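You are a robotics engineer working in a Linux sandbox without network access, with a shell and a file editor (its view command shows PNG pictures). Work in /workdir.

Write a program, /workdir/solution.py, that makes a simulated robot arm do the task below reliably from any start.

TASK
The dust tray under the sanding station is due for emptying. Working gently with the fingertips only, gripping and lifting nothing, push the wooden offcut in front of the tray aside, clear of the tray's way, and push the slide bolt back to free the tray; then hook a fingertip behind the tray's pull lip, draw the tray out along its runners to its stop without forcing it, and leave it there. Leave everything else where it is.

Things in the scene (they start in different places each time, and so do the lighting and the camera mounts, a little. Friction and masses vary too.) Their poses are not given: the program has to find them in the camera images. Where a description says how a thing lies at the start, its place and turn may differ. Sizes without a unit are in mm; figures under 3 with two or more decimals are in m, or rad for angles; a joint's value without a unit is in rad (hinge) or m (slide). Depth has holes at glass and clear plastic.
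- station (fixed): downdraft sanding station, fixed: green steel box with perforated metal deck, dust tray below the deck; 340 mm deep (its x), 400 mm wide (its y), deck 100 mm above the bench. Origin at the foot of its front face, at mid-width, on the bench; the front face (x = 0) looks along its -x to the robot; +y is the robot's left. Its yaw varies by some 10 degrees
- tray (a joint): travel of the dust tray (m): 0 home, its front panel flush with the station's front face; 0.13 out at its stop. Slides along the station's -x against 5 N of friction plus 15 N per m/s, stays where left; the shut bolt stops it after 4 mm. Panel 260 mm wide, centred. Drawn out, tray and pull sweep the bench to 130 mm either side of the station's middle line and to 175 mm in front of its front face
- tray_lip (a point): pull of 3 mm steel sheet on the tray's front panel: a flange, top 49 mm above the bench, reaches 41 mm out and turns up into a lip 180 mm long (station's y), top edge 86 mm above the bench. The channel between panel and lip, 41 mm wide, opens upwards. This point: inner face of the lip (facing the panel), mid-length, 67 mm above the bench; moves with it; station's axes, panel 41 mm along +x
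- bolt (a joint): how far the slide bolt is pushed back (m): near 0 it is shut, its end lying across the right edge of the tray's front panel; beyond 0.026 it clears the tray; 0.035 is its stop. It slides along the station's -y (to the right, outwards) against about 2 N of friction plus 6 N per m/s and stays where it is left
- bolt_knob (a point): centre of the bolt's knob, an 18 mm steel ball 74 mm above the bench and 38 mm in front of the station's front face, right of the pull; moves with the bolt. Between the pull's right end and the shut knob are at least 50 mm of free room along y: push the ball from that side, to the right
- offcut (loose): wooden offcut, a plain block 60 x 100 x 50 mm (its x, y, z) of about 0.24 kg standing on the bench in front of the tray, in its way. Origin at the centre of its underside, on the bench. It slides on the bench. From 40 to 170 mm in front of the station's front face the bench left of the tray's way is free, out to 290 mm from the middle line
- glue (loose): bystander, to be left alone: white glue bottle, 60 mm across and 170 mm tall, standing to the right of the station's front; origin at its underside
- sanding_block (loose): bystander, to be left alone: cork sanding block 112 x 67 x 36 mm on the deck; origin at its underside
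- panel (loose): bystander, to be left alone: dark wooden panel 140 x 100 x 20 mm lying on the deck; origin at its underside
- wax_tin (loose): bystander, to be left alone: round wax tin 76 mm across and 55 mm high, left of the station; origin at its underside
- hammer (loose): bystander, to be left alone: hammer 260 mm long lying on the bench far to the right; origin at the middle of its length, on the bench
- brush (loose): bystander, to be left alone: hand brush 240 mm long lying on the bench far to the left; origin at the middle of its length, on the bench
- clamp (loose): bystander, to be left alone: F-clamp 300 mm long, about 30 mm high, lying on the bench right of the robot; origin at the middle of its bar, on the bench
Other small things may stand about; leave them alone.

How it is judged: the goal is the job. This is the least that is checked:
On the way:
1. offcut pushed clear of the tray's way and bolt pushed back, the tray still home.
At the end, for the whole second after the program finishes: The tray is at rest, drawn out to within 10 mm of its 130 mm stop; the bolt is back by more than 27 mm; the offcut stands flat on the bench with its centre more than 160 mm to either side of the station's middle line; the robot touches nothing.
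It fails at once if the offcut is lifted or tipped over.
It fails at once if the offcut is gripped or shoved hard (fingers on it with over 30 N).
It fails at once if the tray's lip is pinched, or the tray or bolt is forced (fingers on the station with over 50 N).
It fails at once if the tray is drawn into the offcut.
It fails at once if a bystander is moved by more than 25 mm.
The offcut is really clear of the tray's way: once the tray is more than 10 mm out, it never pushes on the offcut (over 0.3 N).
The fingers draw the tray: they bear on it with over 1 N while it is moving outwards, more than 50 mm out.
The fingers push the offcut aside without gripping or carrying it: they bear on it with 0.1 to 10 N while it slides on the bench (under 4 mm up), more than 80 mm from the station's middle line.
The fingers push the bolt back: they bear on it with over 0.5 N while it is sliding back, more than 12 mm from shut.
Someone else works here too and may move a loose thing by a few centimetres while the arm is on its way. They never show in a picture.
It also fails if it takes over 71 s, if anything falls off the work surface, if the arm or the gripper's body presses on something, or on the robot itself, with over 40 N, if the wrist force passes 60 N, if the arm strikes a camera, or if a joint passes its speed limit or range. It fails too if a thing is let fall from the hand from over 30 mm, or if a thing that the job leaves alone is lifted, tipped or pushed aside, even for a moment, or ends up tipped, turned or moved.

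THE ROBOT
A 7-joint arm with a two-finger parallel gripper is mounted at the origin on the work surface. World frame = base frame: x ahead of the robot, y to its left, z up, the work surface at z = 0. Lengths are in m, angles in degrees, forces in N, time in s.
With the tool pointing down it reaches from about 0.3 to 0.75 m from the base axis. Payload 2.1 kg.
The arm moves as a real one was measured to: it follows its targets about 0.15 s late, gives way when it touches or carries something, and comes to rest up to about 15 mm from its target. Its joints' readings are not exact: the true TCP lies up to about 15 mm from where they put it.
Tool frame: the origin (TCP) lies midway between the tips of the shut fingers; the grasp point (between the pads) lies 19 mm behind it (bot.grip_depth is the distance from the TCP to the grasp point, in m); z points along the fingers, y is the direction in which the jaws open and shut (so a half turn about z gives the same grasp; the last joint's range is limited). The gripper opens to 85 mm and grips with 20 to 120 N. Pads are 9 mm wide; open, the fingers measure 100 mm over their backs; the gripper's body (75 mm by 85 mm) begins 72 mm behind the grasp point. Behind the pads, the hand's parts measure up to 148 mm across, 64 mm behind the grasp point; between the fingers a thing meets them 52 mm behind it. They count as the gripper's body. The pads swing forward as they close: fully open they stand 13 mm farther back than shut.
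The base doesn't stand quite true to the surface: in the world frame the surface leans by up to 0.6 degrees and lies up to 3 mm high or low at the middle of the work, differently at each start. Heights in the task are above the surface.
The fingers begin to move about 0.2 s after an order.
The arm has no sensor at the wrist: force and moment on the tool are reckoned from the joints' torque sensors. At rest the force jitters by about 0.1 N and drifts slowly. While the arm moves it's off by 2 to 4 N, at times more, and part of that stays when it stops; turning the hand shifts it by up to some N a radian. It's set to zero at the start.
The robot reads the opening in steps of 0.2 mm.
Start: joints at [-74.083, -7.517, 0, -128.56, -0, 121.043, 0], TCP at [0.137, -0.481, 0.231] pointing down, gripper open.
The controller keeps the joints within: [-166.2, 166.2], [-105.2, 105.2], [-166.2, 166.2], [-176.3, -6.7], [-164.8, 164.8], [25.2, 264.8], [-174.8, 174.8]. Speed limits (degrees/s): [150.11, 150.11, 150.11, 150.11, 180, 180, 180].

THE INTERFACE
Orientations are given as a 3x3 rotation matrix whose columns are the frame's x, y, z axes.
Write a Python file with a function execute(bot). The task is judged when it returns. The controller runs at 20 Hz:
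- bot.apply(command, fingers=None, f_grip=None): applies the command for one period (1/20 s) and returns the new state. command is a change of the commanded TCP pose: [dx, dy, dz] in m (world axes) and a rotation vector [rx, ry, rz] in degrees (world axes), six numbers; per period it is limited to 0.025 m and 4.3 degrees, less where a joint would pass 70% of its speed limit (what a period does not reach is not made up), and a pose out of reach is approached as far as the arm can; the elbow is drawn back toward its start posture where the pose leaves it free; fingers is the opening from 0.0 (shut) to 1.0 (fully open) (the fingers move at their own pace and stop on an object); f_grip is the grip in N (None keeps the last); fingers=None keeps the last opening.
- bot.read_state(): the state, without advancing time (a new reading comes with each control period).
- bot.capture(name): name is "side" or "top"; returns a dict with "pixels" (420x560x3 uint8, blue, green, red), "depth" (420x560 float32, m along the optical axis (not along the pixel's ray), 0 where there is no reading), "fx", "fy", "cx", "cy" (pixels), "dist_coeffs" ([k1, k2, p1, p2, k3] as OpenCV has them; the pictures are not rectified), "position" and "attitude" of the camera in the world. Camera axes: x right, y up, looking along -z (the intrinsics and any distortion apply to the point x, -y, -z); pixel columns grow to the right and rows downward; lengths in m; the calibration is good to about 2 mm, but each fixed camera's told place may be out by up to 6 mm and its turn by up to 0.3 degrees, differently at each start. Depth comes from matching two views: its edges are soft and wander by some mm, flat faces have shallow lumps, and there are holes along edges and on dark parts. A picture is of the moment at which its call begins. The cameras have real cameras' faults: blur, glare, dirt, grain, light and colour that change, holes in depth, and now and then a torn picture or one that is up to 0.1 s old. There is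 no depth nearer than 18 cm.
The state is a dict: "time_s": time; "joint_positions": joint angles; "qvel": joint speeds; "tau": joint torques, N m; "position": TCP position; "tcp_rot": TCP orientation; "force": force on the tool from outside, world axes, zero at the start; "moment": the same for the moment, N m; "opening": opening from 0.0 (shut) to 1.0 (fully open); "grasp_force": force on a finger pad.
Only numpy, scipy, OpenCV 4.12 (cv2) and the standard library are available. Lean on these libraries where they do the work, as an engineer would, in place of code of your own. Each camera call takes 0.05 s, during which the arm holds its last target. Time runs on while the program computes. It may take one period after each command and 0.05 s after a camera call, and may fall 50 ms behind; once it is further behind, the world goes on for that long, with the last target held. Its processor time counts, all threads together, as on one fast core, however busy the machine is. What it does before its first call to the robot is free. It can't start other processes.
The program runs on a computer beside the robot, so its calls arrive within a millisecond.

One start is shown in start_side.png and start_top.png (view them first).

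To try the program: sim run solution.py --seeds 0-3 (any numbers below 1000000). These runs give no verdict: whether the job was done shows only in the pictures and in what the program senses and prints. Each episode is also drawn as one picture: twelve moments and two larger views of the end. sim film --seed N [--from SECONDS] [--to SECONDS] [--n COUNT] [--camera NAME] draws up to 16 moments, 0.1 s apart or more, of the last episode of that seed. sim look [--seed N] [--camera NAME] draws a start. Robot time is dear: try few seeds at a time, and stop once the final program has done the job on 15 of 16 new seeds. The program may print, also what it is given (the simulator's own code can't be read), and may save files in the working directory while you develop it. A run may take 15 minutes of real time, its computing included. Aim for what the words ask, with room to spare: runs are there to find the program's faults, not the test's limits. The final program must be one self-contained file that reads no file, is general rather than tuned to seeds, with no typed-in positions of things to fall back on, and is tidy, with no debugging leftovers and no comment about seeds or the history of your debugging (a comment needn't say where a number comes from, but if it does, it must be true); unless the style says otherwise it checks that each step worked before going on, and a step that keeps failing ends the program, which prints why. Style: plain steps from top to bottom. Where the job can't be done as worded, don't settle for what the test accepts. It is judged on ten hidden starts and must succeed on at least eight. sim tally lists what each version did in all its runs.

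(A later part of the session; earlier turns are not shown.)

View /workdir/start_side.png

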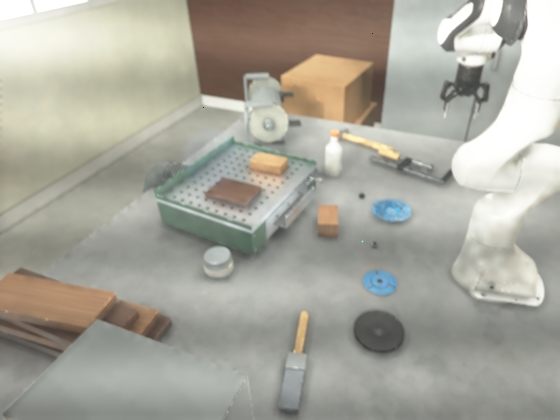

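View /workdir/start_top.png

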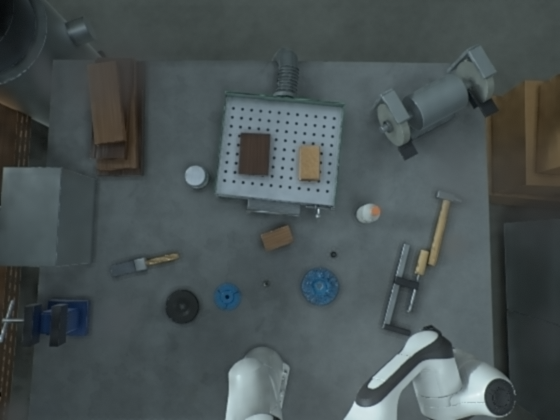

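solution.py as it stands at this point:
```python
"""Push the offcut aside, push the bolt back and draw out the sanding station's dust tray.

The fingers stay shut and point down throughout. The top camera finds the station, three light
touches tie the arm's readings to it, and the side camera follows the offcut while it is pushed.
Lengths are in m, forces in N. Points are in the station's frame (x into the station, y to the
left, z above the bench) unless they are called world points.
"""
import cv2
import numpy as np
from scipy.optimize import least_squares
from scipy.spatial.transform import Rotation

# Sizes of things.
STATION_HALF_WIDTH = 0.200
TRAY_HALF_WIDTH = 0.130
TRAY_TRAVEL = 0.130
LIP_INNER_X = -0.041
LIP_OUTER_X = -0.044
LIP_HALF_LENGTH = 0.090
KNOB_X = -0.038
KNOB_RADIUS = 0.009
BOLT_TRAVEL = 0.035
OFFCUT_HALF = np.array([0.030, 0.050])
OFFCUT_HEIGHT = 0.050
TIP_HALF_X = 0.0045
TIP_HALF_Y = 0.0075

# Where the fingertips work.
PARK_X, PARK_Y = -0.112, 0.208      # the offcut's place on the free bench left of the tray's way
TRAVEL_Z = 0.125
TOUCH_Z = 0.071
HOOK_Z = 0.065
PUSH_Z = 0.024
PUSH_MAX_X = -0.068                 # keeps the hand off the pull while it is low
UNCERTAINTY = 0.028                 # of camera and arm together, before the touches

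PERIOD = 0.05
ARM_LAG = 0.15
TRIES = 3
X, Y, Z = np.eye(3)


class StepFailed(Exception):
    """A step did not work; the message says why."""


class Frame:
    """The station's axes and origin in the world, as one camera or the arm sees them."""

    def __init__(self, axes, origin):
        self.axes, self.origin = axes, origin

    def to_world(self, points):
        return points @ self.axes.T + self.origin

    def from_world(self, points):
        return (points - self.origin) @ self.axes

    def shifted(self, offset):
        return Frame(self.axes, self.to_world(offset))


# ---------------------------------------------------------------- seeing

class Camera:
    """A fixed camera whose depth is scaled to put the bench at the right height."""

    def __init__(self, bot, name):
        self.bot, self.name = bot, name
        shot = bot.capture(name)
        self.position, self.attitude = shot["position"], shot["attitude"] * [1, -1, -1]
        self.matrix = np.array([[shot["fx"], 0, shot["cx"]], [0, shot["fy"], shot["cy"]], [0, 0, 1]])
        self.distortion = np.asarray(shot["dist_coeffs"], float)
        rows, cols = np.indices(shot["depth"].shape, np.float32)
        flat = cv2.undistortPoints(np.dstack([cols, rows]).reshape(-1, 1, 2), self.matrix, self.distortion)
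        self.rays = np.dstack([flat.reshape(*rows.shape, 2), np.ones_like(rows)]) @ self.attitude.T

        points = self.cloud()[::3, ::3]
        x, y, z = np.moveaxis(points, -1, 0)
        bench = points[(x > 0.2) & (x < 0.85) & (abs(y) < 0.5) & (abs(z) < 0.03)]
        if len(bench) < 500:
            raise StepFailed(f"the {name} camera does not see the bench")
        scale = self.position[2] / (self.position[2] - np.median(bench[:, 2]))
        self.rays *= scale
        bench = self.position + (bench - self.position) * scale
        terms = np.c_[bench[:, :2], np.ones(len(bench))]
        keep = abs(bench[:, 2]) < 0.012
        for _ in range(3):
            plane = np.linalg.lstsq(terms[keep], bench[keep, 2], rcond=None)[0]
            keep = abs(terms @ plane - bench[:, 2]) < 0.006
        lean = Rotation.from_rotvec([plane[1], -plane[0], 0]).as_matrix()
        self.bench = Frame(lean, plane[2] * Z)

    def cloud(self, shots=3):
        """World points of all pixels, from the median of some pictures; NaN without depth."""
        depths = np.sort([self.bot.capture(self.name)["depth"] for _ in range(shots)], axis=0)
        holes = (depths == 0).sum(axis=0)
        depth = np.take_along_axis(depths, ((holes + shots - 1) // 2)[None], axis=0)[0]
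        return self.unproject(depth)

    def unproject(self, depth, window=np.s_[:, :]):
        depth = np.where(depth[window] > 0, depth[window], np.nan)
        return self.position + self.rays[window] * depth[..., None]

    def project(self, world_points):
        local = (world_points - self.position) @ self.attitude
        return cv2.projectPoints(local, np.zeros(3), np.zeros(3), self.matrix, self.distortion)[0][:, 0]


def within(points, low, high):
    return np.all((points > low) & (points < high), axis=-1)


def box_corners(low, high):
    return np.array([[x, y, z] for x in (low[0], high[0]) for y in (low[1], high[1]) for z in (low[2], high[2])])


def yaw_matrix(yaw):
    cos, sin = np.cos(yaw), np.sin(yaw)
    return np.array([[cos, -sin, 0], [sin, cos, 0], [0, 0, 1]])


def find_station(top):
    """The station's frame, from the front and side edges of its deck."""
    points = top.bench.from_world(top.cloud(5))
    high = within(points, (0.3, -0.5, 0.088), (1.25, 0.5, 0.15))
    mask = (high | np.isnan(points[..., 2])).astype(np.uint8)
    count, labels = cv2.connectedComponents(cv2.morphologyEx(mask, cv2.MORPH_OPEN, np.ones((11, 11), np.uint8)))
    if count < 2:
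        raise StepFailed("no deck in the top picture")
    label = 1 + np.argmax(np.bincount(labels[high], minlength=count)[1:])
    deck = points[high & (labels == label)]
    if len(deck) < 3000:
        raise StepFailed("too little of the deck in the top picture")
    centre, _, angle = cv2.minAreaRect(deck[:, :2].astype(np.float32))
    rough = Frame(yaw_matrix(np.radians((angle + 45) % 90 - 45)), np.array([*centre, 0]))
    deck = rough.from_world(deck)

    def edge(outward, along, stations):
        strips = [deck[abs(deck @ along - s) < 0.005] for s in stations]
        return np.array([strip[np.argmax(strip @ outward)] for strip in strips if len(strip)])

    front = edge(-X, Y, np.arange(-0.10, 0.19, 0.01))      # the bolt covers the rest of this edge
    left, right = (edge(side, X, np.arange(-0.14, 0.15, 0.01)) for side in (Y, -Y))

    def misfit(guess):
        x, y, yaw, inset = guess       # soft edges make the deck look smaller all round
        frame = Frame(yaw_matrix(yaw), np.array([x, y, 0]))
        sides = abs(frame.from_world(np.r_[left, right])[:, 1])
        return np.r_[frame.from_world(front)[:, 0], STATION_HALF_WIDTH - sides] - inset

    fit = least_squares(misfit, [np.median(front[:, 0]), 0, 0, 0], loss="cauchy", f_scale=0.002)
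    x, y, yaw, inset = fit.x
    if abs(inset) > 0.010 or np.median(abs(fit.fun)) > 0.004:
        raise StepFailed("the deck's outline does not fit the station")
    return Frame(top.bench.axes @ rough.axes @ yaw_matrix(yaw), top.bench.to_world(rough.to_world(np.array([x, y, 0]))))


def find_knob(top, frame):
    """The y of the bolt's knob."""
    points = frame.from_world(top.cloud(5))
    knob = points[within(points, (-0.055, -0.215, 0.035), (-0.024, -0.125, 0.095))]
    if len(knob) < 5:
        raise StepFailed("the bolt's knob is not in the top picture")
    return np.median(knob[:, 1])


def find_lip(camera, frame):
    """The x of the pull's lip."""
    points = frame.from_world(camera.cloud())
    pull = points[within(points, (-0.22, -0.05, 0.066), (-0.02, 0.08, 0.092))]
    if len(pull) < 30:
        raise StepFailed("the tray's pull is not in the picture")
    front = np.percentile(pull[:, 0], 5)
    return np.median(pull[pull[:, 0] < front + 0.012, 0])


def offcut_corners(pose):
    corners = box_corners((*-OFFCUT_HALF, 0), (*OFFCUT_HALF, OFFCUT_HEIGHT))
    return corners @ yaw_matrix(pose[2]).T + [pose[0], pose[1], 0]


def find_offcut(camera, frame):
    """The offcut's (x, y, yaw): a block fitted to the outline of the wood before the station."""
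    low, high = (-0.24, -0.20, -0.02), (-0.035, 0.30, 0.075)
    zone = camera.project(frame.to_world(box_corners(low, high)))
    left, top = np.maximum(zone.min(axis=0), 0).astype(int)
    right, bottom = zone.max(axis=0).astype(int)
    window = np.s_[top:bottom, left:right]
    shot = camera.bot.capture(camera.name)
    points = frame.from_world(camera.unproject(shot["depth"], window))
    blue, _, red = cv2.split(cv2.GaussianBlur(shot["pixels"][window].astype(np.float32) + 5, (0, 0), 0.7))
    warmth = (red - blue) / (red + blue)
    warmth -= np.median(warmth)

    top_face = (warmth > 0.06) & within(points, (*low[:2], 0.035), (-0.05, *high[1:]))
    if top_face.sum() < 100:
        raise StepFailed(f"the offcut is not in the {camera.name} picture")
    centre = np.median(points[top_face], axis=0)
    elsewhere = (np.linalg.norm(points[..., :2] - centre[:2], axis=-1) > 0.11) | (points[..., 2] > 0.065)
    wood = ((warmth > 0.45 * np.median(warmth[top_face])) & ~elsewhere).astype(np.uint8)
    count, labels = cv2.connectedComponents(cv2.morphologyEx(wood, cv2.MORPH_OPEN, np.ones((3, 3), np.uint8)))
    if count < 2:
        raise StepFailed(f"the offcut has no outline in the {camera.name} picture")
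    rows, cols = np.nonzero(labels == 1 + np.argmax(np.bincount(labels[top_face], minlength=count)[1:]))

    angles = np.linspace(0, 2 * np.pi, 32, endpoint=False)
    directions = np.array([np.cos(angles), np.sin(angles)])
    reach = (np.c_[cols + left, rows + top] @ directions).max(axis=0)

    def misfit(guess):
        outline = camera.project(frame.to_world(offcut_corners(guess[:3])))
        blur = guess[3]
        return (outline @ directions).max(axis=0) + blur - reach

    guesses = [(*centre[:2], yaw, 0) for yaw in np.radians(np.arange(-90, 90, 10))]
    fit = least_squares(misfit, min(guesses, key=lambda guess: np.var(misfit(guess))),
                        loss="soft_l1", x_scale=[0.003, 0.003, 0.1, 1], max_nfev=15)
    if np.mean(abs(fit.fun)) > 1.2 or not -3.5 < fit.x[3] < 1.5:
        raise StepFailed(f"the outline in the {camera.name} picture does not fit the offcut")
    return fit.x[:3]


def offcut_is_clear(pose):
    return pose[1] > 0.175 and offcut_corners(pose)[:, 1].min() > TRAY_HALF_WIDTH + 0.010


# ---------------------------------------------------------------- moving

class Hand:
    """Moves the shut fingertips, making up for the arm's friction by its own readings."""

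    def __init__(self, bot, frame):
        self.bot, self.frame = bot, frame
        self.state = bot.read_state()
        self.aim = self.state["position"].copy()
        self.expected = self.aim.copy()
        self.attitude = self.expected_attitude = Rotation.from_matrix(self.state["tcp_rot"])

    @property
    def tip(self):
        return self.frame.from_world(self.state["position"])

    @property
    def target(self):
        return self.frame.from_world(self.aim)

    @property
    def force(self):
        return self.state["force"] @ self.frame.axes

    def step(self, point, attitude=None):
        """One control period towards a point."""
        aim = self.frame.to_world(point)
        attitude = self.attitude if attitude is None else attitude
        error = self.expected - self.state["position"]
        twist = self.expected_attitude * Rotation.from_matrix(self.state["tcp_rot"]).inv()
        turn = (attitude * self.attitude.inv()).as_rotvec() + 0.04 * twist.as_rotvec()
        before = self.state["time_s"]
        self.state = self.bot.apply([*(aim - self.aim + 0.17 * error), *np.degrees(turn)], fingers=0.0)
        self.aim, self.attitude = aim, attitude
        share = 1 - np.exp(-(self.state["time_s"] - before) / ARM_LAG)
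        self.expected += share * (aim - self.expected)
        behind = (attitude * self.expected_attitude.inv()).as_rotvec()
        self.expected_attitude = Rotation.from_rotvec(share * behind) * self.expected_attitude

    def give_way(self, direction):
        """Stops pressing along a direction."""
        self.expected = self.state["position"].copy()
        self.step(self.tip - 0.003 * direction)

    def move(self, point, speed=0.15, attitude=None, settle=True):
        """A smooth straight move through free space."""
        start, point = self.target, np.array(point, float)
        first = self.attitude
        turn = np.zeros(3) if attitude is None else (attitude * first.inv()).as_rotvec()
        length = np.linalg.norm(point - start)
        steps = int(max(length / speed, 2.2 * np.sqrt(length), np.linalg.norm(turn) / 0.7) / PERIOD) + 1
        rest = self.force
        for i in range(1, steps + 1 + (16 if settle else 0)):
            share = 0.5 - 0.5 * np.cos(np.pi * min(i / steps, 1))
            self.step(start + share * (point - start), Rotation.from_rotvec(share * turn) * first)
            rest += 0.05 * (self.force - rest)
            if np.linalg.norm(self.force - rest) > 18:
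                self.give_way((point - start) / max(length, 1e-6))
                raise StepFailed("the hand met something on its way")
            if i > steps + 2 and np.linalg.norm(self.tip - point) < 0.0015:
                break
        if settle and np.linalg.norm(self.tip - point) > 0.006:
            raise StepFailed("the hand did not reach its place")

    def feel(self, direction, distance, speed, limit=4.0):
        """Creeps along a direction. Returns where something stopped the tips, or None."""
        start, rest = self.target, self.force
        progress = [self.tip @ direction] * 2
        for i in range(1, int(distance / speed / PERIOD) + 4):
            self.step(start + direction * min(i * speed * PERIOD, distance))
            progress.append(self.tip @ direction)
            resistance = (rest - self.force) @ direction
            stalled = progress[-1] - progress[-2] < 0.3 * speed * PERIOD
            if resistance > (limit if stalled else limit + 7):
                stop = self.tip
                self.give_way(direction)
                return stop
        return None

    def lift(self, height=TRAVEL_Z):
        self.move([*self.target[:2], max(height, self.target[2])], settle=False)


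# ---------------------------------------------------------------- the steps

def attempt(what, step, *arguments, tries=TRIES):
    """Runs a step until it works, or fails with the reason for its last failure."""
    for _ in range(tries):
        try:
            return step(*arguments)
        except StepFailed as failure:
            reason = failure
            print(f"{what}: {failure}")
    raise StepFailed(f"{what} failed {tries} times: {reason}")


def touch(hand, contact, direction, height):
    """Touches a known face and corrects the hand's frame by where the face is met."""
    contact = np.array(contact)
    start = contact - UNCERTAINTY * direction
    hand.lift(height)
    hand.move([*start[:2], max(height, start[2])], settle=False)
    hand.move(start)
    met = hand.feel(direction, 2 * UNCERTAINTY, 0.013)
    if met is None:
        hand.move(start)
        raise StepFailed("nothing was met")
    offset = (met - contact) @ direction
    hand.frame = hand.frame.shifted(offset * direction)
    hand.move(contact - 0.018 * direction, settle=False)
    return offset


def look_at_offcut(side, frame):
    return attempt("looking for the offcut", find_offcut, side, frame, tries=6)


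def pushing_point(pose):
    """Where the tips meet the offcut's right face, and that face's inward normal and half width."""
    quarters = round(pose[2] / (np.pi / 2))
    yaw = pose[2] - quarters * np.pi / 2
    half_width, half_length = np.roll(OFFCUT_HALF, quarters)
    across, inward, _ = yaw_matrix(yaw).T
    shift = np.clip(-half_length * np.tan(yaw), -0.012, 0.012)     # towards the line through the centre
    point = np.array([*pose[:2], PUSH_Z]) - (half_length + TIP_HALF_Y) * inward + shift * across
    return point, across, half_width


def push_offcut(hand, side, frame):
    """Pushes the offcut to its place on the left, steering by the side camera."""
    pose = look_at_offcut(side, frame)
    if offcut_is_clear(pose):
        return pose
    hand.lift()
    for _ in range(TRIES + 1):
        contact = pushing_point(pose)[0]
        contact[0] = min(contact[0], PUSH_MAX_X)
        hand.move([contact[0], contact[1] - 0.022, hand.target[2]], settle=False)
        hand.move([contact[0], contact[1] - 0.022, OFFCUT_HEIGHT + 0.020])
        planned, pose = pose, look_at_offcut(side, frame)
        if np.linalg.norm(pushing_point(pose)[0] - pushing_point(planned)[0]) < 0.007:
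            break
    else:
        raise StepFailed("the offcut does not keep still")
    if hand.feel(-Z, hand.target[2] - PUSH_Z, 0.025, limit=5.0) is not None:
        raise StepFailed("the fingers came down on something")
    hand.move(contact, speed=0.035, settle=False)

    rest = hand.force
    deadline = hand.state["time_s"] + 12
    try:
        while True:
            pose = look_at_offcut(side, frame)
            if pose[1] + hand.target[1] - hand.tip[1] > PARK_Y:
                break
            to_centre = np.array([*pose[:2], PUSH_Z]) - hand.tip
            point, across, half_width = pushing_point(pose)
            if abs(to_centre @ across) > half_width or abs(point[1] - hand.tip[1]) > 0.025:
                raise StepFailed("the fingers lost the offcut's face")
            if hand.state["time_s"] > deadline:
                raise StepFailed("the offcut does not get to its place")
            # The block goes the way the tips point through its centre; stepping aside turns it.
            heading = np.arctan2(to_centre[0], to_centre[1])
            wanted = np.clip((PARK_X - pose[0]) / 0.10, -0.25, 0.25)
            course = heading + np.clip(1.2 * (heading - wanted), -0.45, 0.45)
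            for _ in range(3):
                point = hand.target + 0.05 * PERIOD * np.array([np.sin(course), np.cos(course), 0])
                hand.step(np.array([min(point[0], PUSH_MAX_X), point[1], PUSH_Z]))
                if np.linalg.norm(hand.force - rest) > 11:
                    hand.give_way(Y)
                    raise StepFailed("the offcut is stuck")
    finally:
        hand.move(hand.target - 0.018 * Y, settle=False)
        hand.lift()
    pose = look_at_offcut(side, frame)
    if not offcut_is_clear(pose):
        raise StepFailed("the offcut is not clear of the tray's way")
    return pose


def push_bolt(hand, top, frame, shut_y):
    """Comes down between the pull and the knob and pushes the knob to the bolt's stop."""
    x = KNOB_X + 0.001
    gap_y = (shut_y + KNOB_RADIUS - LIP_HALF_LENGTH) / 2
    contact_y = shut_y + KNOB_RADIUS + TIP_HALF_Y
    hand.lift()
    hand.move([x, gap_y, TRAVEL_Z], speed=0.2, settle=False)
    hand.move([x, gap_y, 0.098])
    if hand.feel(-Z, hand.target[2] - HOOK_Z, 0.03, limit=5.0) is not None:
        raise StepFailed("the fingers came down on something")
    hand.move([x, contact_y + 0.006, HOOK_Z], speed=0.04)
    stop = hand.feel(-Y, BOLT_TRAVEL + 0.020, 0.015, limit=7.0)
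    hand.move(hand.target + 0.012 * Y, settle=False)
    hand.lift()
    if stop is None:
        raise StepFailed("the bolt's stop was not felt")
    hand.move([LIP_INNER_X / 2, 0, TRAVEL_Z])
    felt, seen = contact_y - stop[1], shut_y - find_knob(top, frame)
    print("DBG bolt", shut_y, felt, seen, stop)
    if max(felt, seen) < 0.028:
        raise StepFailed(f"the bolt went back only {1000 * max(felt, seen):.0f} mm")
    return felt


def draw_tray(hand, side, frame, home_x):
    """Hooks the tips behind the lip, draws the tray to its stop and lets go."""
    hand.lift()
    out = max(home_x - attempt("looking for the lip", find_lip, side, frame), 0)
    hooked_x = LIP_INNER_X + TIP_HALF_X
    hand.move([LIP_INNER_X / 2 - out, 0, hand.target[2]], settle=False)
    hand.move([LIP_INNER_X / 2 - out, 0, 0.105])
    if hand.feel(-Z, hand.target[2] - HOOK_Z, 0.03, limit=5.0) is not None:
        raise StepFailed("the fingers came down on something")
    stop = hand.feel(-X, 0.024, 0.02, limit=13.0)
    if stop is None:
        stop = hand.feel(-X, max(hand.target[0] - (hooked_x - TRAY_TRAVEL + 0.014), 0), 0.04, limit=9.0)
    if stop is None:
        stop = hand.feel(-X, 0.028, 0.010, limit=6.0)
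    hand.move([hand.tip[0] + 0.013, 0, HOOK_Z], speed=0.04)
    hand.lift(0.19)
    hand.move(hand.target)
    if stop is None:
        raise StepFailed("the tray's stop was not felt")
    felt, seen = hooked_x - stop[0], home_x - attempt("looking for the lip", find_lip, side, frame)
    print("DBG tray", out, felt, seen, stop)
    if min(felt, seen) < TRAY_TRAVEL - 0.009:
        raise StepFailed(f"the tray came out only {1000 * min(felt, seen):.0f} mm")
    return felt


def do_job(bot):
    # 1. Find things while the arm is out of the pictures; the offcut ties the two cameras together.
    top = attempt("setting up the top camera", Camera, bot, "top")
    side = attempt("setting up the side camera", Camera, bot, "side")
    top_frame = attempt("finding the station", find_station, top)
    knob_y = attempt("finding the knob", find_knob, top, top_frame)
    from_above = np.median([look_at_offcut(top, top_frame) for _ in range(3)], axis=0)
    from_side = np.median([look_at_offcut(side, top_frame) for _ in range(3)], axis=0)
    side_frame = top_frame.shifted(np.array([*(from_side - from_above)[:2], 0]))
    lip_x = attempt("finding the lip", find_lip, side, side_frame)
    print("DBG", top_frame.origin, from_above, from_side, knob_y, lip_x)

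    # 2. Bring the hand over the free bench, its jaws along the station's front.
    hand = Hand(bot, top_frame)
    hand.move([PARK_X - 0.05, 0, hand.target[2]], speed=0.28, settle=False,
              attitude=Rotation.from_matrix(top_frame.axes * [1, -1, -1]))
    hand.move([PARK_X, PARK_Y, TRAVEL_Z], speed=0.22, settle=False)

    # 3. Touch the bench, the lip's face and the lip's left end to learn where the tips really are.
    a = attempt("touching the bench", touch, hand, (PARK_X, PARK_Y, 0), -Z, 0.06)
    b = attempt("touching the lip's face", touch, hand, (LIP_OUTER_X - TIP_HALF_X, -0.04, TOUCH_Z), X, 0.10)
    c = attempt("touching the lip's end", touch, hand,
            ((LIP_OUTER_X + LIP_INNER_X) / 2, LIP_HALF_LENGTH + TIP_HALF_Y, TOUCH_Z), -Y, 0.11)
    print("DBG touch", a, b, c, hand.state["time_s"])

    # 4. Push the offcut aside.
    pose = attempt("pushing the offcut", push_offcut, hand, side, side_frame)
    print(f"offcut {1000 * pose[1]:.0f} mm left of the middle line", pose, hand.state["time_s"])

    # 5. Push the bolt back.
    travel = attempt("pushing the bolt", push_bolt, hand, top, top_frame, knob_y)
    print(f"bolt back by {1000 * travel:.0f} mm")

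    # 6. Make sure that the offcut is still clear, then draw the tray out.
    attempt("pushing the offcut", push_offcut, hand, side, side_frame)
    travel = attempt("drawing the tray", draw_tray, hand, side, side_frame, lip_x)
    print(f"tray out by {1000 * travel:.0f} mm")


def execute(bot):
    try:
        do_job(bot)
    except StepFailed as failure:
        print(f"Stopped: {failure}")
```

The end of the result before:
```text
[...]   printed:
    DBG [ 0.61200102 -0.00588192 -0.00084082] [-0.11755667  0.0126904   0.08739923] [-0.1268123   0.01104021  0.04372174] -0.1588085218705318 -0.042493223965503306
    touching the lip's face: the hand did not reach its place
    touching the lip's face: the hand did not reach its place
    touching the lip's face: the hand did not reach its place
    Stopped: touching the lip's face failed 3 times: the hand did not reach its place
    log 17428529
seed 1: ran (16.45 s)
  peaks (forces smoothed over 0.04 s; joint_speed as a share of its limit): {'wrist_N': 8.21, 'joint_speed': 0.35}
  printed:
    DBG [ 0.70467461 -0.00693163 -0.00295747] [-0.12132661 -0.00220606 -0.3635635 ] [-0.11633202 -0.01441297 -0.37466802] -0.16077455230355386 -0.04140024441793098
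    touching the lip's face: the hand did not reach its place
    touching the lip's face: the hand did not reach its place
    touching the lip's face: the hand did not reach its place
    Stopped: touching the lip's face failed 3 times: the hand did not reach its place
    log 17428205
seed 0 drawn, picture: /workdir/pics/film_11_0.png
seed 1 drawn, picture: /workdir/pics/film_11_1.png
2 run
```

```bash
cd /workdir; cat > pl.py <<'E'
import pickle,sys,numpy as np
np.set_printoptions(precision=1,suppress=True,linewidth=200)
L,P=pickle.load(open(f'data/l_{sys.argv[1]}.pkl','rb'))
a,b,k=float(sys.argv[2]),float(sys.argv[3]),int(sys.argv[4])
for t,n,g,p,f,q in [l for l in L if a<=l[0]<=b][::k]: print(f'{t:.2f} {n:22s}',g*1e3,p*1e3,f)
for t,p in P:
    if a<=t<=b: print(f'{t:.2f}',p*[1e3,1e3,57.3])
E
python3 pl.py 17428529 7 17 2
```

```text
7.00 feel/touch             [-112.   208.    12.4] [-112.7  207.6   14.5] [-7.  -2.5  0.6]
7.10 feel/touch             [-112.   208.    11.1] [-112.6  207.4   14.1] [-7.1 -2.4  0.8]
7.20 feel/touch             [-112.   208.     9.8] [-112.8  207.1   13.5] [-6.5 -1.8  0.7]
7.30 feel/touch             [-112.   208.     8.5] [-113.1  206.9   12.8] [-5.8 -2.9  0.4]
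7.40 feel/touch             [-112.   208.     7.2] [-113.6  206.8   12. ] [-5.8 -3.2  0.6]
7.50 feel/touch             [-112.   208.     5.9] [-113.8  206.7   11.1] [-5.3 -3.   0.9]
7.60 feel/touch             [-112.   208.     4.6] [-113.8  206.8    9.9] [-8.8 -5.3  7.4]
7.70 give_way/feel          [-113.8  206.8   12.9] [-113.9  206.8    9.8] [-8.1 -4.2  9.5]
7.80 move/touch             [-113.4  207.1    6.8] [-113.8  206.9    0.2] [-5.6 -2.4  1.4]
7.90 move/touch             [-112.5  207.7   14.2] [-113.5  207.     0.5] [-5.6 -2.3 -0.3]
8.00 move/touch             [-112.  208.   18.] [-111.7  208.3    3.9] [-7.6 -3.6 -1.6]
8.10 move/lift              [-112.   208.    22.7] [-107.9  210.8   11.7] [-6.9 -3.  -2. ]
8.20 move/lift              [-112.   208.    35.7] [-104.4  213.    19.9] [-7.2 -3.8 -1.6]
8.30 move/lift              [-112.   208.    54.1] [-103.4  213.3   29.3] [-6.9 -3.3 -2.8]
8.40 move/lift              [-112.   208.    73.5] [-103.7  212.6   44.2] [-7.3 -2.7 -3.3]
8.50 move/lift              [-112.   208.    89.7] [-104.9  211.1   66.1] [-6.  -2.1 -2.9]
8.60 move/lift              [-112.   208.    98.8] [-107.5  209.    91. ] [-5.5 -4.4 -2. ]
8.70 move/touch             [-111.9  207.5  100. ] [-111.3  207.1  111.2] [-6.5 -2.9  0.5]
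8.80 move/touch             [-111.3  203.3  100. ] [-115.6  205.2  118.3] [-5.6 -2.6  0.5]
8.90 move/touch             [-110.1  195.   100. ] [-121.   200.5  111.7] [-6.5 -2.7  0.7]
9.00 move/touch             [-108.4  183.   100. ] [-124.3  191.3  101.5] [-8.  -2.3  0.6]
9.10 move/touch             [-106.2  167.5  100. ] [-120.9  180.5   94.1] [-7.6 -1.3 -1.1]
9.20 move/touch             [-103.6  149.3  100. ] [-113.6  167.3   90.9] [-7.5 -1.8 -0.6]
9.30 move/touch             [-100.7  128.8  100. ] [-105.2  150.6   91. ] [-7.3 -1.5 -0.8]
9.40 move/touch             [-97.5 106.8 100. ] [-96.4 131.7  92.2] [-8.  -2.4 -1. ]
9.50 move/touch             [-94.3  84.  100. ] [-88.8 111.   94.6] [-6.4 -0.8 -1.4]
9.60 move/touch             [-91.   61.2 100. ] [-85.2  88.5  97. ] [-6.2 -2.6 -0.4]
9.70 move/touch             [-87.8  39.2 100. ] [-85.1  65.   99.3] [-6.  -2.  -1.1]
9.80 move/touch             [-84.9  18.7 100. ] [-86.9  42.  101.3] [-5.8 -1.7  0.2]
9.90 move/touch             [-82.3   0.5 100. ] [-88.7  20.7 102.7] [-7.  -2.1  0.4]
10.00 move/touch             [-80.1 -15.  100. ] [-89.    2.4 103.4] [-7.6 -2.6 -1. ]
10.10 move/touch             [-78.4 -27.  100. ] [-87.2 -12.4 103.2] [-6.2 -1.6  1.1]
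10.20 move/touch             [-77.2 -35.3 100. ] [-85.1 -23.8 103.3] [-7.6 -3.  -1.4]
10.30 move/touch             [-76.6 -39.5 100. ] [-83.2 -31.7 103.6] [-6.5 -2.5  0.1]
10.40 move/touch             [-76.5 -40.   98.9] [-81.8 -35.9 103.2] [-7.3 -1.8  0.1]
10.50 move/touch             [-76.5 -40.   91. ] [-80.8 -36.8 101.6] [-7.6 -1.7  0.6]
10.60 move/touch             [-76.5 -40.   80. ] [-79.7 -36.6  97.4] [-7.  -3.3  2.4]
10.70 move/touch             [-76.5 -40.   72.1] [-78.4 -36.4  87.8] [-6.7 -2.9  2.8]
10.80 move/touch             [-76.5 -40.   71. ] [-77.3 -36.5  74. ] [-6.5 -3.3  0.9]
10.90 move/touch             [-76.5 -40.   71. ] [-76.5 -37.4  62.3] [-6.4 -2.9 -0.7]
11.00 move/touch             [-76.5 -40.   71. ] [-75.7 -38.7  58.5] [-6.5 -2.6 -1.5]
11.10 move/touch             [-76.5 -40.   71. ] [-72.7 -39.6  61.3] [-8.  -4.1 -1.9]
11.20 move/touch             [-76.5 -40.   71. ] [-69.1 -39.8  66.2] [-7.7 -3.3 -2.5]
11.30 move/touch             [-76.5 -40.   71. ] [-66.9 -39.4  71. ] [-8.2 -3.7 -1.8]
11.40 move/touch             [-76.5 -40.   71. ] [-65.7 -38.9  74.2] [-7.3 -3.5 -1.5]
11.50 move/touch             [-76.5 -40.   71. ] [-68.  -38.7  74.4] [-6.2 -3.3 -1.3]
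11.60 move/lift              [-76.5 -40.   72.1] [-72.4 -38.9  72.7] [-5.9 -3.2  0.4]
11.70 move/lift              [-76.5 -40.   80. ] [-76.4 -39.3  71.3] [-5.1 -3.4 -0.7]
11.80 move/lift              [-76.5 -40.   91. ] [-76.9 -39.5  73.5] [-5.1 -2.8 -2.5]
11.90 move/lift              [-76.5 -40.   98.9] [-76.3 -39.3  81.9] [-5.2 -3.5 -3.2]
12.00 move/touch             [-76.5 -40.  100. ] [-76.8 -38.9  95.1] [-6.4 -4.  -2.5]
12.10 move/touch             [-76.5 -40.   95.8] [-78.2 -38.7 107. ] [-6.7 -3.6 -0.6]
12.20 move/touch             [-76.5 -40.   85.5] [-79.4 -38.8 111. ] [-5.8 -3.  -0.9]
12.30 move/touch             [-76.5 -40.   75.2] [-84.  -39.6 103.9] [-6.2 -2.9  1.9]
12.40 move/touch             [-76.5 -40.   71. ] [-89.5 -40.6  88.3] [-7.5 -3.3  0.5]
12.50 move/touch             [-76.5 -40.   71. ] [-89.4 -41.2  70.6] [-5.9 -2.9  0.7]
12.60 move/touch             [-76.5 -40.   71. ] [-86.6 -41.3  58.8] [-7.3 -3.  -0.4]
12.70 move/touch             [-76.5 -40.   71. ] [-80.2 -40.7  57.6] [-8.  -3.2 -1.5]
12.80 move/touch             [-76.5 -40.   71. ] [-71.3 -39.8  63.3] [-6.9 -2.8 -1.5]
12.90 move/touch             [-76.5 -40.   71. ] [-64.8 -39.   68.2] [-7.5 -4.  -1.1]
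13.00 move/touch             [-76.5 -40.   71. ] [-63.3 -38.7  70.3] [-7.  -4.  -1.3]
13.10 move/touch             [-76.5 -40.   71. ] [-64.1 -38.6  71.3] [-6.1 -3.3 -1.5]
13.20 move/touch             [-76.5 -40.   71. ] [-67.  -38.7  71.3] [-5.4 -3.7 -0.4]
13.30 move/lift              [-76.5 -40.   75.2] [-71.7 -39.1  70.8] [-5.5 -4.5 -1. ]
13.40 move/lift              [-76.5 -40.   85.5] [-75.4 -39.3  71.9] [-7.2 -3.3 -1.5]
13.50 move/lift              [-76.5 -40.   95.8] [-76.7 -39.2  78. ] [-6.5 -2.8 -2.2]
13.60 move/lift              [-76.5 -40.  100. ] [-77.4 -39.   90.1] [-6.1 -3.8 -2. ]
13.70 move/touch             [-76.5 -40.   98.9] [-78.7 -39.  103.5] [-6.4 -3.7 -1.4]
13.80 move/touch             [-76.5 -40.   91. ] [-79.9 -39.4 111.3] [-6.3 -3.1  0.1]
13.90 move/touch             [-76.5 -40.   80. ] [-82.5 -40.1 108.6] [-6.8 -2.5  2. ]
14.00 move/touch             [-76.5 -40.   72.1] [-89.2 -40.9  95.9] [-5.4 -2.6  1.9]
14.10 move/touch             [-76.5 -40.   71. ] [-90.6 -41.4  78.2] [-6.6 -3.5  2. ]
14.20 move/touch             [-76.5 -40.   71. ] [-88.5 -41.5  62.6] [-8.1 -3.6 -0.8]
14.30 move/touch             [-76.5 -40.   71. ] [-83.4 -40.9  56.6] [-8.6 -3.8 -0.9]
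14.40 move/touch             [-76.5 -40.   71. ] [-75.  -40.   60.3] [-7.2 -4.7 -1.1]
14.50 move/touch             [-76.5 -40.   71. ] [-66.7 -39.2  66.2] [-7.9 -2.9 -0.1]
14.60 move/touch             [-76.5 -40.   71. ] [-63.2 -39.   69.5] [-7.3 -3.9 -1.8]
14.70 move/touch             [-76.5 -40.   71. ] [-63.2 -39.   71. ] [-7.1 -3.4 -2.5]
14.80 move/touch             [-76.5 -40.   71. ] [-65.3 -39.2  71.6] [-5.6 -3.6 -1.4]
```

```bash
cd /workdir; cat > idn.py <<'E'
import pickle,numpy as np
from scipy.optimize import least_squares
from scipy.spatial.transform import Rotation as Rot
np.set_printoptions(precision=3,suppress=True,linewidth=200)
log,_=pickle.load(open('data/e1.pkl','rb'))
DH=[(0,.333,0),(0,0,-90),(0,.316,90),(.0825,0,90),(-.0825,.384,-90),(0,0,90),(.088,0,90)]
def fk(q,L=.107+.156):
    T=np.eye(4);o=[];z=[]
    for (a,d,al),t in zip(DH,q):
        al=np.radians(al);ca,sa,c,s=np.cos(al),np.sin(al),np.cos(t),np.sin(t)
        T=T@np.array([[c,-s,0,a],[s*ca,c*ca,-sa,-d*sa],[s*sa,c*sa,ca,d*ca],[0,0,0,1]]);o.append(T[:3,3]);z.append(T[:3,2])
    p=T[:3,3]+T[:3,2]*L
    return p,T[:3,:3],np.array([np.r_[np.cross(zz,p-oo),zz] for oo,zz in zip(o,z)]).T
if __name__=='__main__':
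  for i in (0,100,300):
    s=log[i][2];p,R,J=fk(np.radians(s['joint_positions']));print(p-s['position'],Rot.from_matrix(R.T@s['tcp_rot']).as_rotvec(degrees=True))
  D=np.diag([1.,-1,-1])
  for i in range(72,480,8):
    t,c,s=log[i];p,R,J=fk(np.radians(s['joint_positions']))
    e=np.r_[c-s['position'],Rot.from_matrix(D@s['tcp_rot'].T).as_rotvec()]
    k=[0,1,3,4,5,6]
    print(i,t,np.degrees(np.linalg.solve(J[:,k],e)).round(2),s['qvel'].round(1))
E
python3 idn.py
```

```text
[ 0.    -0.     0.035] [ 0.  0. -0.]
[ 0.001 -0.     0.035] [ 0. -0.  0.]
[-0.     0.     0.035] [ 0. -0.  0.]
72 go2 [ 0.51  0.83  0.49 -0.74  0.51  0.81] [ 6.7  0.7 -6.2  0.  -1.2  0.1  0. ]
80 go2 [ 2.37  0.16 -1.63 -0.72  2.73  3.57] [14.1  1.9  0.2 -6.1 -0.   6.3 12.8]
88 go2 [ 3.21  0.93 -1.34 -0.78  3.31  4.73] [15.5  3.6  6.1 -7.5  0.  11.7 20.6]
96 go2 [ 2.85  2.04 -0.23 -1.58  3.07  4.97] [15.2  9.2  5.3 -2.2 -1.4 11.8 21.6]
104 go2 [ 1.56  1.99  0.63 -1.79  1.96  3.86] [12.7  8.9  0.1 -0.  -4.8  8.9 16.5]
112 go2_h [-0.17  0.92  0.86 -1.12  0.52  1.62] [ 6.4  0.9 -6.7  0.7 -1.2  0.2  1.1]
120 go3 [ 0.03  1.    0.74 -1.12  0.63  1.71] [ 3.6  0.  -3.6 -0.  -0.3  0.   0.2]
128 go3 [ 0.01  3.38 -0.38 -2.06  4.3   2.4 ] [ 5.3 14.6 -5.7 -2.8 -5.5 15.5  3.9]
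136 go3 [-0.11  2.53  0.1  -2.36  3.3   2.65] [ 5.6 16.7 -6.6 -0.1 -6.3 16.2  4.4]
144 go3_h [-0.01  0.1   0.15 -1.36  0.79  1.96] [ 4.1  0.  -3.8 -0.1 -0.   0.9 -0. ]
152 down [-0.01  0.5   0.15 -1.07  1.14  1.76] [ 3.7 -0.  -3.6 -0.  -0.   0.1 -0. ]
160 down [-0.03  1.11  0.16 -1.05  1.74  1.76] [ 3.3  3.5 -3.3  0.   0.   3.3 -0. ]
168 down [-0.03  1.04  0.23 -1.04  1.61  1.75] [ 2.8  2.7 -2.8  0.1  0.   2.9  0. ]
176 down [-0.03  1.11  0.31 -1.    1.58  1.72] [ 2.4  2.9 -2.4 -0.  -0.1  3.1 -0.1]
184 press [-0.04  1.18  0.42 -0.9   1.51  1.67] [ 2.   0.2 -2.1 -0.1  0.3  0.2 -0. ]
192 press [-0.06  1.17  0.41 -0.54  1.51  1.42] [ 1.6 -0.1 -1.4  0.   0.   0.   0.1]
200 up [ 0.13 -2.27  0.03  0.68 -1.65  0.55] [ 0.5 -1.4 -1.1  1.7  0.   0.  -0. ]
208 up [ 0.3  -3.72 -0.26  1.71 -4.78 -0.48] [  1.3 -19.9  -0.4  -0.1   2.1 -19.1  -0. ]
216 up_h [ 0.14 -0.48  0.12  1.34 -1.89 -0.53] [ 1.1 -1.5 -1.1  0.   0.3 -2.1 -0.1]
224 slow [ 0.09 -0.32  0.31  1.32 -1.8  -0.6 ] [ 0.9 -0.  -0.9  0.1  0.1  0.  -0.1]
232 slow [-0.02  0.68  1.56  1.29 -2.14 -1.02] [ 0.2 -0.  -1.3  1.2  0.1  0.1  0. ]
240 slow [-0.06  1.1   1.91  1.29 -2.44 -1.46] [ 0.1  2.9 -1.1  3.5 -0.  -0.5  0.1]
248 slow [-0.08  1.02  1.87  1.29 -2.47 -1.81] [-0.   2.4 -1.   3.5 -0.  -1.  -0.8]
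256 slow [-0.09  1.03  1.9   1.31 -2.49 -1.84] [-0.   2.6 -1.   3.5 -0.  -1.  -1. ]
264 slow_h [-0.06  0.91  1.74  1.34 -2.45 -1.81] [-0.1  2.6 -0.9  3.6 -0.  -1.  -1. ]
272 slow [ 0.09  0.34  1.06  1.35 -2.24 -1.65] [-0.1  0.  -0.1 -0.   0.  -0.  -0.1]
280 slow [ 0.24 -0.63 -0.31  1.36 -1.53 -1.25] [ 1.   0.1 -0.1 -0.1  0.  -0.7  0. ]
288 slow [ 0.28 -1.56 -1.1   1.37 -1.12 -0.86] [ 0.9 -0.5 -0.  -1.7  0.   0.  -0. ]
296 slow [ 0.31 -1.63 -1.26  1.32 -0.75 -0.45] [ 1.  -2.9  0.  -3.5  0.2  0.  -0. ]
304 slow [ 0.35 -1.57 -1.28  1.25 -0.4  -0.05] [ 1.  -2.5 -0.  -3.2  0.3 -0.  -0. ]
312 slow_h [ 0.33 -1.41 -1.15  1.17 -0.11  0.31] [ 1.  -2.6  0.1 -3.3  0.3  0.1  0.1]
320 slow [ 0.11 -1.02 -0.76  1.14 -0.09  0.21] [ 0.1  0.  -0.  -0.   0.   0.   0. ]
328 slow [-0.31 -1.31 -1.07  1.16  0.1  -0.68] [ 0.  -1.5 -2.1 -1.7  0.  -0.  -0. ]
336 slow [-0.46 -1.24 -1.06  1.2   0.26 -1.57] [-0.  -1.3 -1.8 -1.7 -0.   0.1  0. ]
344 slow [-0.54 -1.23 -1.08  1.22  0.42 -2.11] [-1.3 -1.2 -1.1 -1.6  0.   0.  -2.1]
352 slow [-0.53 -1.21 -1.09  1.21  0.56 -2.13] [-1.4 -1.2 -0.8 -1.5  0.  -0.1 -2.3]
360 slow_h [-0.43 -1.12 -1.02  1.2   0.68 -2.01] [-1.5 -1.2 -0.7 -1.5 -0.1  0.  -2.3]
368 slow [-0.06 -0.86 -0.73  1.21  0.64 -1.64] [-0.1  0.  -0.  -0.   0.  -0.  -0. ]
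376 slow [ 0.56 -0.39 -0.12  1.24  0.49 -0.75] [-0.   0.   2.2 -0.   0.1  0.  -0. ]
384 slow [0.66 0.08 0.45 1.24 0.33 0.15] [ 0.9 -0.   1.2  0.7 -0.   0.  -0. ]
392 slow [0.68 0.56 0.77 1.09 0.18 1.04] [ 1.1  0.   1.   0.8  0.4 -0.1  0.2]
400 slow [0.68 1.05 1.12 1.02 0.03 1.25] [ 1.4  0.3  0.9  0.9 -0.1 -0.   2.1]
408 slow_h [ 0.56  1.04  1.13  0.99 -0.12  1.15] [1.5 1.6 0.7 1.7 0.  0.  2.2]
416 show [ 0.33  0.74  0.89  0.99 -0.16  0.92] [ 0.   0.1 -0.1  0.  -0.   0.   0.1]
424 show [ 1.59 -1.72  0.93  1.1  -3.39  2.09] [ 4.4 -1.1  3.   4.1  0.   0.   7. ]
432 show [ 2.19 -2.66  1.57  1.16 -5.68  2.78] [  7.5 -12.9   5.9   8.1   1.2 -20.2  12.1]
440 show [ 2.38 -1.35  3.37  1.08 -6.43  3.19] [  9.2  -8.1   6.7  17.1   1.6 -24.5  14.8]
448 show [ 2.19  0.48  5.15  0.85 -6.66  3.29] [  9.7  -0.3   5.8  25.8   0.3 -25.5  15.4]
456 show [ 1.89  3.11  7.13  0.4  -6.59  3.22] [  9.3   6.    4.   30.   -0.1 -23.   13.9]
464 show [ 1.52  3.61  7.22 -0.47 -6.1   2.92] [  8.8  12.3   1.2  31.5  -0.  -20.3  10.5]
472 show [ 0.85  2.73  5.06 -0.99 -4.35  2.1 ] [  5.5   9.8   0.1  20.7  -1.6 -12.6   5.7]
```

```bash
cd /workdir; cat > plant.py <<'E'
from idn import *
Q0=np.radians([-74.083,-7.517,0,-128.56,0,121.043,0]); L=.107+.191
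class Plant:
    def __init__(s,par,q=Q0):
        s.w=np.array([par[0]]*4+[par[1]]*3); s.tau=np.array([par[2]]*4+[par[3]]*3); s.delay=par[4]; s.db=np.radians(par[5:12]); s.kn=.02
        s.q=q.copy(); s.v=np.zeros(7); s.qc=q.copy(); s.p,s.R,_=fk(q,L); s.t=0; s.h=[q.copy()]*6
    def ik(s,c):
        s.p=s.p+np.array(c[:3]); s.R=Rot.from_rotvec(np.radians(c[3:])).as_matrix()@s.R
        for i in range(2):
            p,R,J=fk(s.qc,L); Ji=np.linalg.pinv(J)
            s.qc=s.qc+Ji@np.r_[s.p-p,Rot.from_matrix(s.R@R.T).as_rotvec()]+(i==0)*s.kn*(np.eye(7)-Ji@J)@(Q0-s.qc)
        return s.qc
    def adv(s,qc):
        s.h=s.h[1:]+[qc]; n=10; dt=.05/n
        for i in range(n):
            u=4+(i+1)/n-s.delay/.05; k=min(int(u),4); r=s.h[k]+(s.h[k+1]-s.h[k])*(u-k)
            v=(s.v+dt*s.w**2*(r-s.q)); f=dt*s.w**2*s.db
            s.v=np.sign(v)*np.maximum(abs(v)-f,0)/(1+dt*s.w**2*s.tau); s.q=s.q+dt*s.v
        s.t+=.05
    def read_state(s):
        p,R,_=fk(s.q,L); return dict(time_s=s.t,position=p,tcp_rot=R,force=np.zeros(3),joint_positions=np.degrees(s.q))
    def apply(s,c,fingers=None): s.adv(s.ik(c)); return s.read_state()
if __name__=='__main__':
    par=np.array([15,15,.14,.14,.02,.3,.6,.3,.6,1.1,1.6,1.8])
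    P=Plant(par,np.radians(log[0][2]['joint_positions'])); R0=log[0][2]['tcp_rot']; rv=Rot.from_matrix(np.diag([1.,-1,-1])@R0.T).as_rotvec(degrees=True)
    u=np.linspace(0,1,61); u=np.r_[np.diff(u*u*(3-2*u)),np.zeros(1000)]
    qs=[P.ik(np.r_[c-P.p,rv*u[i]]).copy() for i,(t,c,s) in enumerate(log[:485])]
    Y=np.array([np.r_[s['position']*1e3,s['tcp_rot'][:2,2]*150] for t,c,s in log[:485]]); W=np.ones(485); W[183:200]=0
    def res(par):
        P=Plant(par,qs[0]); o=[]
        for q in qs:
            P.adv(q); p,R,_=fk(P.q,L); o.append(np.r_[p*1e3,R[:2,2]*150])
        return ((np.array(o)-Y)*W[:,None]).ravel()
    f=least_squares(res,par,bounds=([3,3,0,0,0]+[0]*7,[60,60,.4,.4,.15]+[3]*7),diff_step=.01,x_scale=par,max_nfev=15,loss='soft_l1')
    print(list(f.x.round(3)),f.fun.reshape(-1,5).std(0)); np.save('par.npy',f.x)
E
OMP_NUM_THREADS=1 python3 plant.py
```

```text
[np.float64(8.917), np.float64(8.016), np.float64(0.12), np.float64(0.165), np.float64(0.033), np.float64(0.0), np.float64(0.442), np.float64(0.116), np.float64(0.413), np.float64(0.043), np.float64(0.753), np.float64(1.8)] [2.829 2.374 2.059 1.559 1.235]
```

```bash
cd /workdir; cat > tune.py <<'E'
from plant import *
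import itertools
from multiprocessing import Pool
pa=np.load('par.npy'); pb=np.array([9.5,9,.125,.14,.03,.25,.55,.25,.55,1.1,1.5,1.8]); pc=np.array([11,11,.11,.11,.05,.2,.5,.2,.5,.8,1.,1.5])
def run(par,ki,kp,kd,acc):
    P=Plant(par,np.radians([0,20,0,-140,0,160,0])); s=P.read_state(); aim=s['position'].copy(); H=[aim]*5; corr=np.zeros(3); ep=np.zeros(3)
    def step(a):
        nonlocal s,aim,H,corr,ep
        exp=(H[-3]+H[-4])/2 if True else 0
        e=exp-s['position']; c=kp*e+kd*(e-ep); ep=e
        s=P.apply([*(a-aim+ki*e+c-corr),0,0,0]); corr=c; aim=a; H=H[1:]+[a]
    over=[];st=[];lat=[];fin=[]
    def move(p,v=.15,settle=True):
        p=np.array(p);a=aim.copy();l=np.linalg.norm(p-a);n=int(max(l/v,acc*np.sqrt(l))/.05)+1;d=(p-a)/l
        o=0
        for i in range(1,n+1+(20 if settle else 0)):
            step(a+(p-a)*(.5-.5*np.cos(np.pi*min(i/n,1)))); o=max(o,(s['position']-p)@d)
        if settle: over.append(o); fin.append(np.linalg.norm(s['position']-p))
    def feel(d,l,v):
        a=aim.copy();d=np.array(d);m=0
        for i in range(1,int(l/v/.05)+1):
            step(a+d*i*v*.05); e=s['position']-a; m=max(m,np.linalg.norm(e-d*(e@d)))
        lat.append(m)
    move([.5,.2,.12],settle=False);move([.5,.2,.03]);feel([0,0,-1],.03,.013);move([.5,.2,.1],settle=False);move([.54,-.04,.1],settle=False);move([.54,-.04,.07]);feel([1,0,0],.03,.013)
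    move([.55,-.04,.07],settle=False);move([.55,-.04,.11],settle=False);move([.57,.125,.11],settle=False);move([.57,.125,.07]);feel([0,-1,0],.03,.013)
    move([.57,.125,.125],settle=False);move([.5,-.1,.125],settle=False);move([.5,-.1,.07]);feel([0,0,-1],.045,.025);move([.5,.15,.025],.04,False);move([.5,.15,.125],settle=False);move([.58,-.12,.125],.2,False);move([.58,-.12,.098]);feel([0,0,-1],.033,.03);move([.58,-.135,.065],.04);feel([0,-1,0],.04,.015)
    return np.max(over)*1e3,np.mean(fin)*1e3,np.max(fin)*1e3,np.mean(lat)*1e3,np.max(lat)*1e3
def job(c): return c,np.array([run(p,*c) for p in (pa,pb,pc)])
if __name__=='__main__':
    for c,r in Pool(4).map(job,list(itertools.product([.06,.1,.17],[0,.5,1],[0,2],[2.2,3.2]))): print(c,*r.round(1))
E
OMP_NUM_THREADS=1 python3 tune.py
```

```text
(0.06, 0, 0, 2.2) [7.4 2.5 3.5 2.3 3.8] [3.6 3.7 6.8 4.1 6.6] [1.2 1.8 3.3 3.5 6.6]
(0.06, 0, 0, 3.2) [5.2 2.  3.  2.1 3.2] [4.5 4.1 7.5 3.5 5.7] [1.1 1.7 2.3 3.4 6.4]
(0.06, 0, 2, 2.2) [3.  2.3 3.  2.7 4.1] [4.6 3.5 5.5 3.8 6.2] [2.1 3.  4.1 3.4 6.2]
(0.06, 0, 2, 3.2) [1.2 1.7 2.6 2.4 4.4] [3.4 3.7 6.2 3.7 5.8] [1.6 2.7 3.5 3.3 6. ]
(0.06, 0.5, 0, 2.2) [8.3 2.3 4.3 2.5 4. ] [7.8 2.9 5.2 3.3 5.3] [5.7 2.4 3.5 3.  6.1]
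(0.06, 0.5, 0, 3.2) [4.4 1.9 3.1 2.1 3.5] [6.  2.2 4.1 3.3 5.9] [3.6 2.2 3.6 3.  5.7]
(0.06, 0.5, 2, 2.2) [4.7 2.4 4.6 2.5 4.3] [4.8 2.6 4.7 3.3 5.7] [3.9 2.6 3.5 2.9 4.7]
(0.06, 0.5, 2, 3.2) [3.1 1.9 2.8 2.2 4.2] [2.9 2.3 3.3 2.9 5. ] [1.9 2.1 3.1 2.8 5.3]
(0.06, 1, 0, 2.2) [11.2  1.4  1.8  1.9  3.4] [10.2  1.5  2.4  2.8  4.9] [9.9 1.9 2.7 3.1 5.2]
(0.06, 1, 0, 3.2) [4.6 1.4 2.8 1.9 3.5] [5.9 2.  3.  2.4 3.1] [4.6 1.7 2.5 2.6 3.8]
(0.06, 1, 2, 2.2) [6.9 1.5 3.2 1.8 3.3] [5.2 2.  4.4 2.9 4.5] [5.7 1.6 2.6 2.4 3.6]
(0.06, 1, 2, 3.2) [2.  1.5 2.3 1.8 3.2] [2.2 1.8 3.6 2.5 4.1] [2.1 1.4 2.4 2.2 3.3]
(0.1, 0, 0, 2.2) [13.6  4.1  6.5  4.5  6.4] [10.1  2.8  5.   3.1  7.7] [6.  2.9 3.5 3.9 7.7]
(0.1, 0, 0, 3.2) [9.6 3.5 6.1 4.1 6.3] [8.9 2.8 3.9 3.2 6.9] [4.7 2.7 3.4 3.7 6.9]
(0.1, 0, 2, 2.2) [3.9 2.4 4.2 2.7 4.4] [5.7 2.7 5.2 3.1 5.6] [2.9 2.2 3.6 3.3 6. ]
(0.1, 0, 2, 3.2) [4.3 1.8 2.3 2.4 3.5] [4.8 3.  6.3 2.5 4.2] [2.4 1.5 1.8 2.9 6.2]
(0.1, 0.5, 0, 2.2) [11.2  1.8  3.   2.6  4. ] [9.5 2.  3.3 4.1 5.5] [5.1 2.  4.3 3.4 6. ]
(0.1, 0.5, 0, 3.2) [5.8 1.8 3.3 2.4 4.2] [7.6 1.9 3.  2.9 4.7] [4.1 1.9 3.2 2.8 5.7]
(0.1, 0.5, 2, 2.2) [5.4 2.2 3.6 2.1 3.1] [5.6 1.5 2.5 2.8 5.6] [4.4 1.9 3.3 2.7 5.1]
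(0.1, 0.5, 2, 3.2) [3.8 1.5 2.1 2.  4.1] [4.1 1.2 2.4 2.2 4.2] [2.5 1.1 2.7 2.6 5.2]
(0.1, 1, 0, 2.2) [12.4  1.3  2.3  1.7  2.9] [11.6  1.7  2.8  3.3  5.6] [11.2  1.6  1.9  2.8  4.9]
(0.1, 1, 0, 3.2) [6.2 0.9 1.4 1.7 3.1] [6.9 1.7 3.2 2.7 4. ] [5.8 1.6 2.9 2.5 4. ]
(0.1, 1, 2, 2.2) [7.7 1.6 2.9 1.9 2.9] [6.1 1.8 3.7 2.3 4.1] [5.4 1.6 2.7 2.4 3.6]
(0.1, 1, 2, 3.2) [2.5 1.3 2.  1.7 3.2] [3.3 1.8 3.3 2.1 3.3] [2.2 1.1 1.8 2.2 3.8]
(0.17, 0, 0, 2.2) [20.1  5.   8.4  5.7  8.2] [18.7  6.7  9.9  7.4 10.7] [13.5  4.1  5.6  5.8 10. ]
(0.17, 0, 0, 3.2) [11.9  4.4  7.7  6.3  7.7] [13.   4.3  7.1  6.3  9.6] [8.5 3.6 5.5 6.5 9.5]
(0.17, 0, 2, 2.2) [10.7  3.3  7.4  4.3  6.8] [7.2 3.2 5.  3.  4.9] [5.6 3.2 3.8 4.4 7.3]
(0.17, 0, 2, 3.2) [8.7 2.8 6.8 3.5 6. ] [9.1 3.3 4.1 3.3 7.1] [6.5 2.6 3.  3.8 7. ]
(0.17, 0.5, 0, 2.2) [14.1  2.2  3.6  3.2  4.5] [12.9  1.7  2.7  3.7  7.3] [8.6 2.3 4.5 4.1 6.9]
(0.17, 0.5, 0, 3.2) [9.7 1.5 2.6 3.5 4.6] [9.6 1.1 2.8 3.3 5. ] [6.4 1.7 3.  3.6 5.3]
(0.17, 0.5, 2, 2.2) [7.7 1.7 3.6 2.5 3.9] [6.7 1.7 2.1 3.2 4.5] [5.8 1.7 2.3 2.9 5.4]
(0.17, 0.5, 2, 3.2) [4.8 1.3 2.  2.6 3.8] [5.5 1.3 2.1 2.6 5.1] [3.1 1.5 2.  2.7 5. ]
(0.17, 1, 0, 2.2) [12.8  2.8  7.1  2.8  5.3] [13.3  2.3  4.3  3.7  6. ] [11.7  2.5  4.9  4.2  5.6]
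(0.17, 1, 0, 3.2) [5.1 1.2 1.6 2.4 3.1] [6.4 1.  1.9 2.7 3.8] [8.6 2.1 3.2 3.  5.2]
(0.17, 1, 2, 2.2) [8.9 1.  1.6 1.7 3. ] [7.4 1.7 2.6 2.4 4. ] [6.6 1.8 2.6 3.2 4.1]
(0.17, 1, 2, 3.2) [4.2 1.3 1.9 2.4 3.3] [4.7 1.5 2.5 2.  3. ] [3.1 1.2 1.5 2.1 4. ]
```

```bash
cd /workdir; python3 - <<'E'
s=open('solution.py').read()
a=s.index("        self.aim = self.state[\"position\"].copy()"); b=s.index("    @property\n    def tip")
s=s[:a]+'''        self.aim = self.state["position"].copy()
        self.attitude = Rotation.from_matrix(self.state["tcp_rot"])
        self.trail = deque([(self.state["time_s"], self.aim)], maxlen=8)
        self.error = np.zeros(3)
        self.correction = np.zeros(3)

'''+s[b:]
a=s.index("        aim = self.frame.to_world(point)\n"); b=s.index("    def move(")
s=s[:a]+'''        aim = self.frame.to_world(point)
        attitude = self.attitude if attitude is None else attitude
        times, aims = zip(*self.trail)
        expected = [np.interp(times[-1] - ARM_LAG, times, axis) for axis in np.transpose(aims)]
        error = expected - self.state["position"]
        correction = GAIN_P * error + GAIN_D * (error - self.error)
        shift = aim - self.aim + correction - self.correction + GAIN_I * error
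        turn = (attitude * self.attitude.inv()).as_rotvec(degrees=True)
        self.state = self.bot.apply([*shift, *turn], fingers=0.0)
        self.aim, self.attitude, self.error, self.correction = aim, attitude, error, correction
        self.trail.append((self.state["time_s"], aim))

    def give_way(self, direction):
        """Stops pressing along a direction."""
        self.trail.clear()
        self.trail.append((self.state["time_s"], self.state["position"].copy()))
        self.error = np.zeros(3)
        self.step(self.tip - 0.003 * direction)

'''+s[b:]
s=s.replace("ARM_LAG = 0.15\n","ARM_LAG = 0.125                     # s, from the end of the period in which a target is given\nGAIN_P, GAIN_I, GAIN_D = 0.8, 0.1, 2.0   # per control period\n")
s=s.replace("2.2 * np.sqrt","3.0 * np.sqrt").replace('import cv2\n','from collections import deque\n\nimport cv2\n').replace("< 0.0015:","< 0.002:")
open('solution.py','w').write(s)
E
cat solution.py tail.py > dev.py; sim run dev.py --seeds 0-1
```

```text
seed 0: ran (9.85 s)
  peaks (forces smoothed over 0.04 s; joint_speed as a share of its limit): {'wrist_N': 11.97, 'joint_speed': 0.31}
  printed:
    DBG [ 0.61200102 -0.00588192 -0.00084082] [-0.11755667  0.0126904   0.08739923] [-0.1268123   0.01104021  0.04372174] -0.1588085218705318 -0.042493223965503306
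    touching the bench: the hand met something on its way
    touching the bench: the hand met something on its way
    touching the bench: the hand did not reach its place
    Stopped: touching the bench failed 3 times: the hand did not reach its place
    log 17746078
seed 1: ran (9.1 s)
  peaks (forces smoothed over 0.04 s; joint_speed as a share of its limit): {'wrist_N': 11.95, 'joint_speed': 0.4}
  printed:
    DBG [ 0.70467461 -0.00693163 -0.00295747] [-0.12132661 -0.00220606 -0.3635635 ] [-0.11633202 -0.01441297 -0.37466802] -0.16077455230355386 -0.04140024441793098
    touching the bench: the hand met something on its way
    touching the bench: the hand met something on its way
    touching the bench: the hand met something on its way
    Stopped: touching the bench failed 3 times: the hand met something on its way
    log 17744494
seed 0 drawn, picture: /workdir/pics/film_13_0.png
seed 1 drawn, picture: /workdir/pics/film_13_1.png
2 run
```

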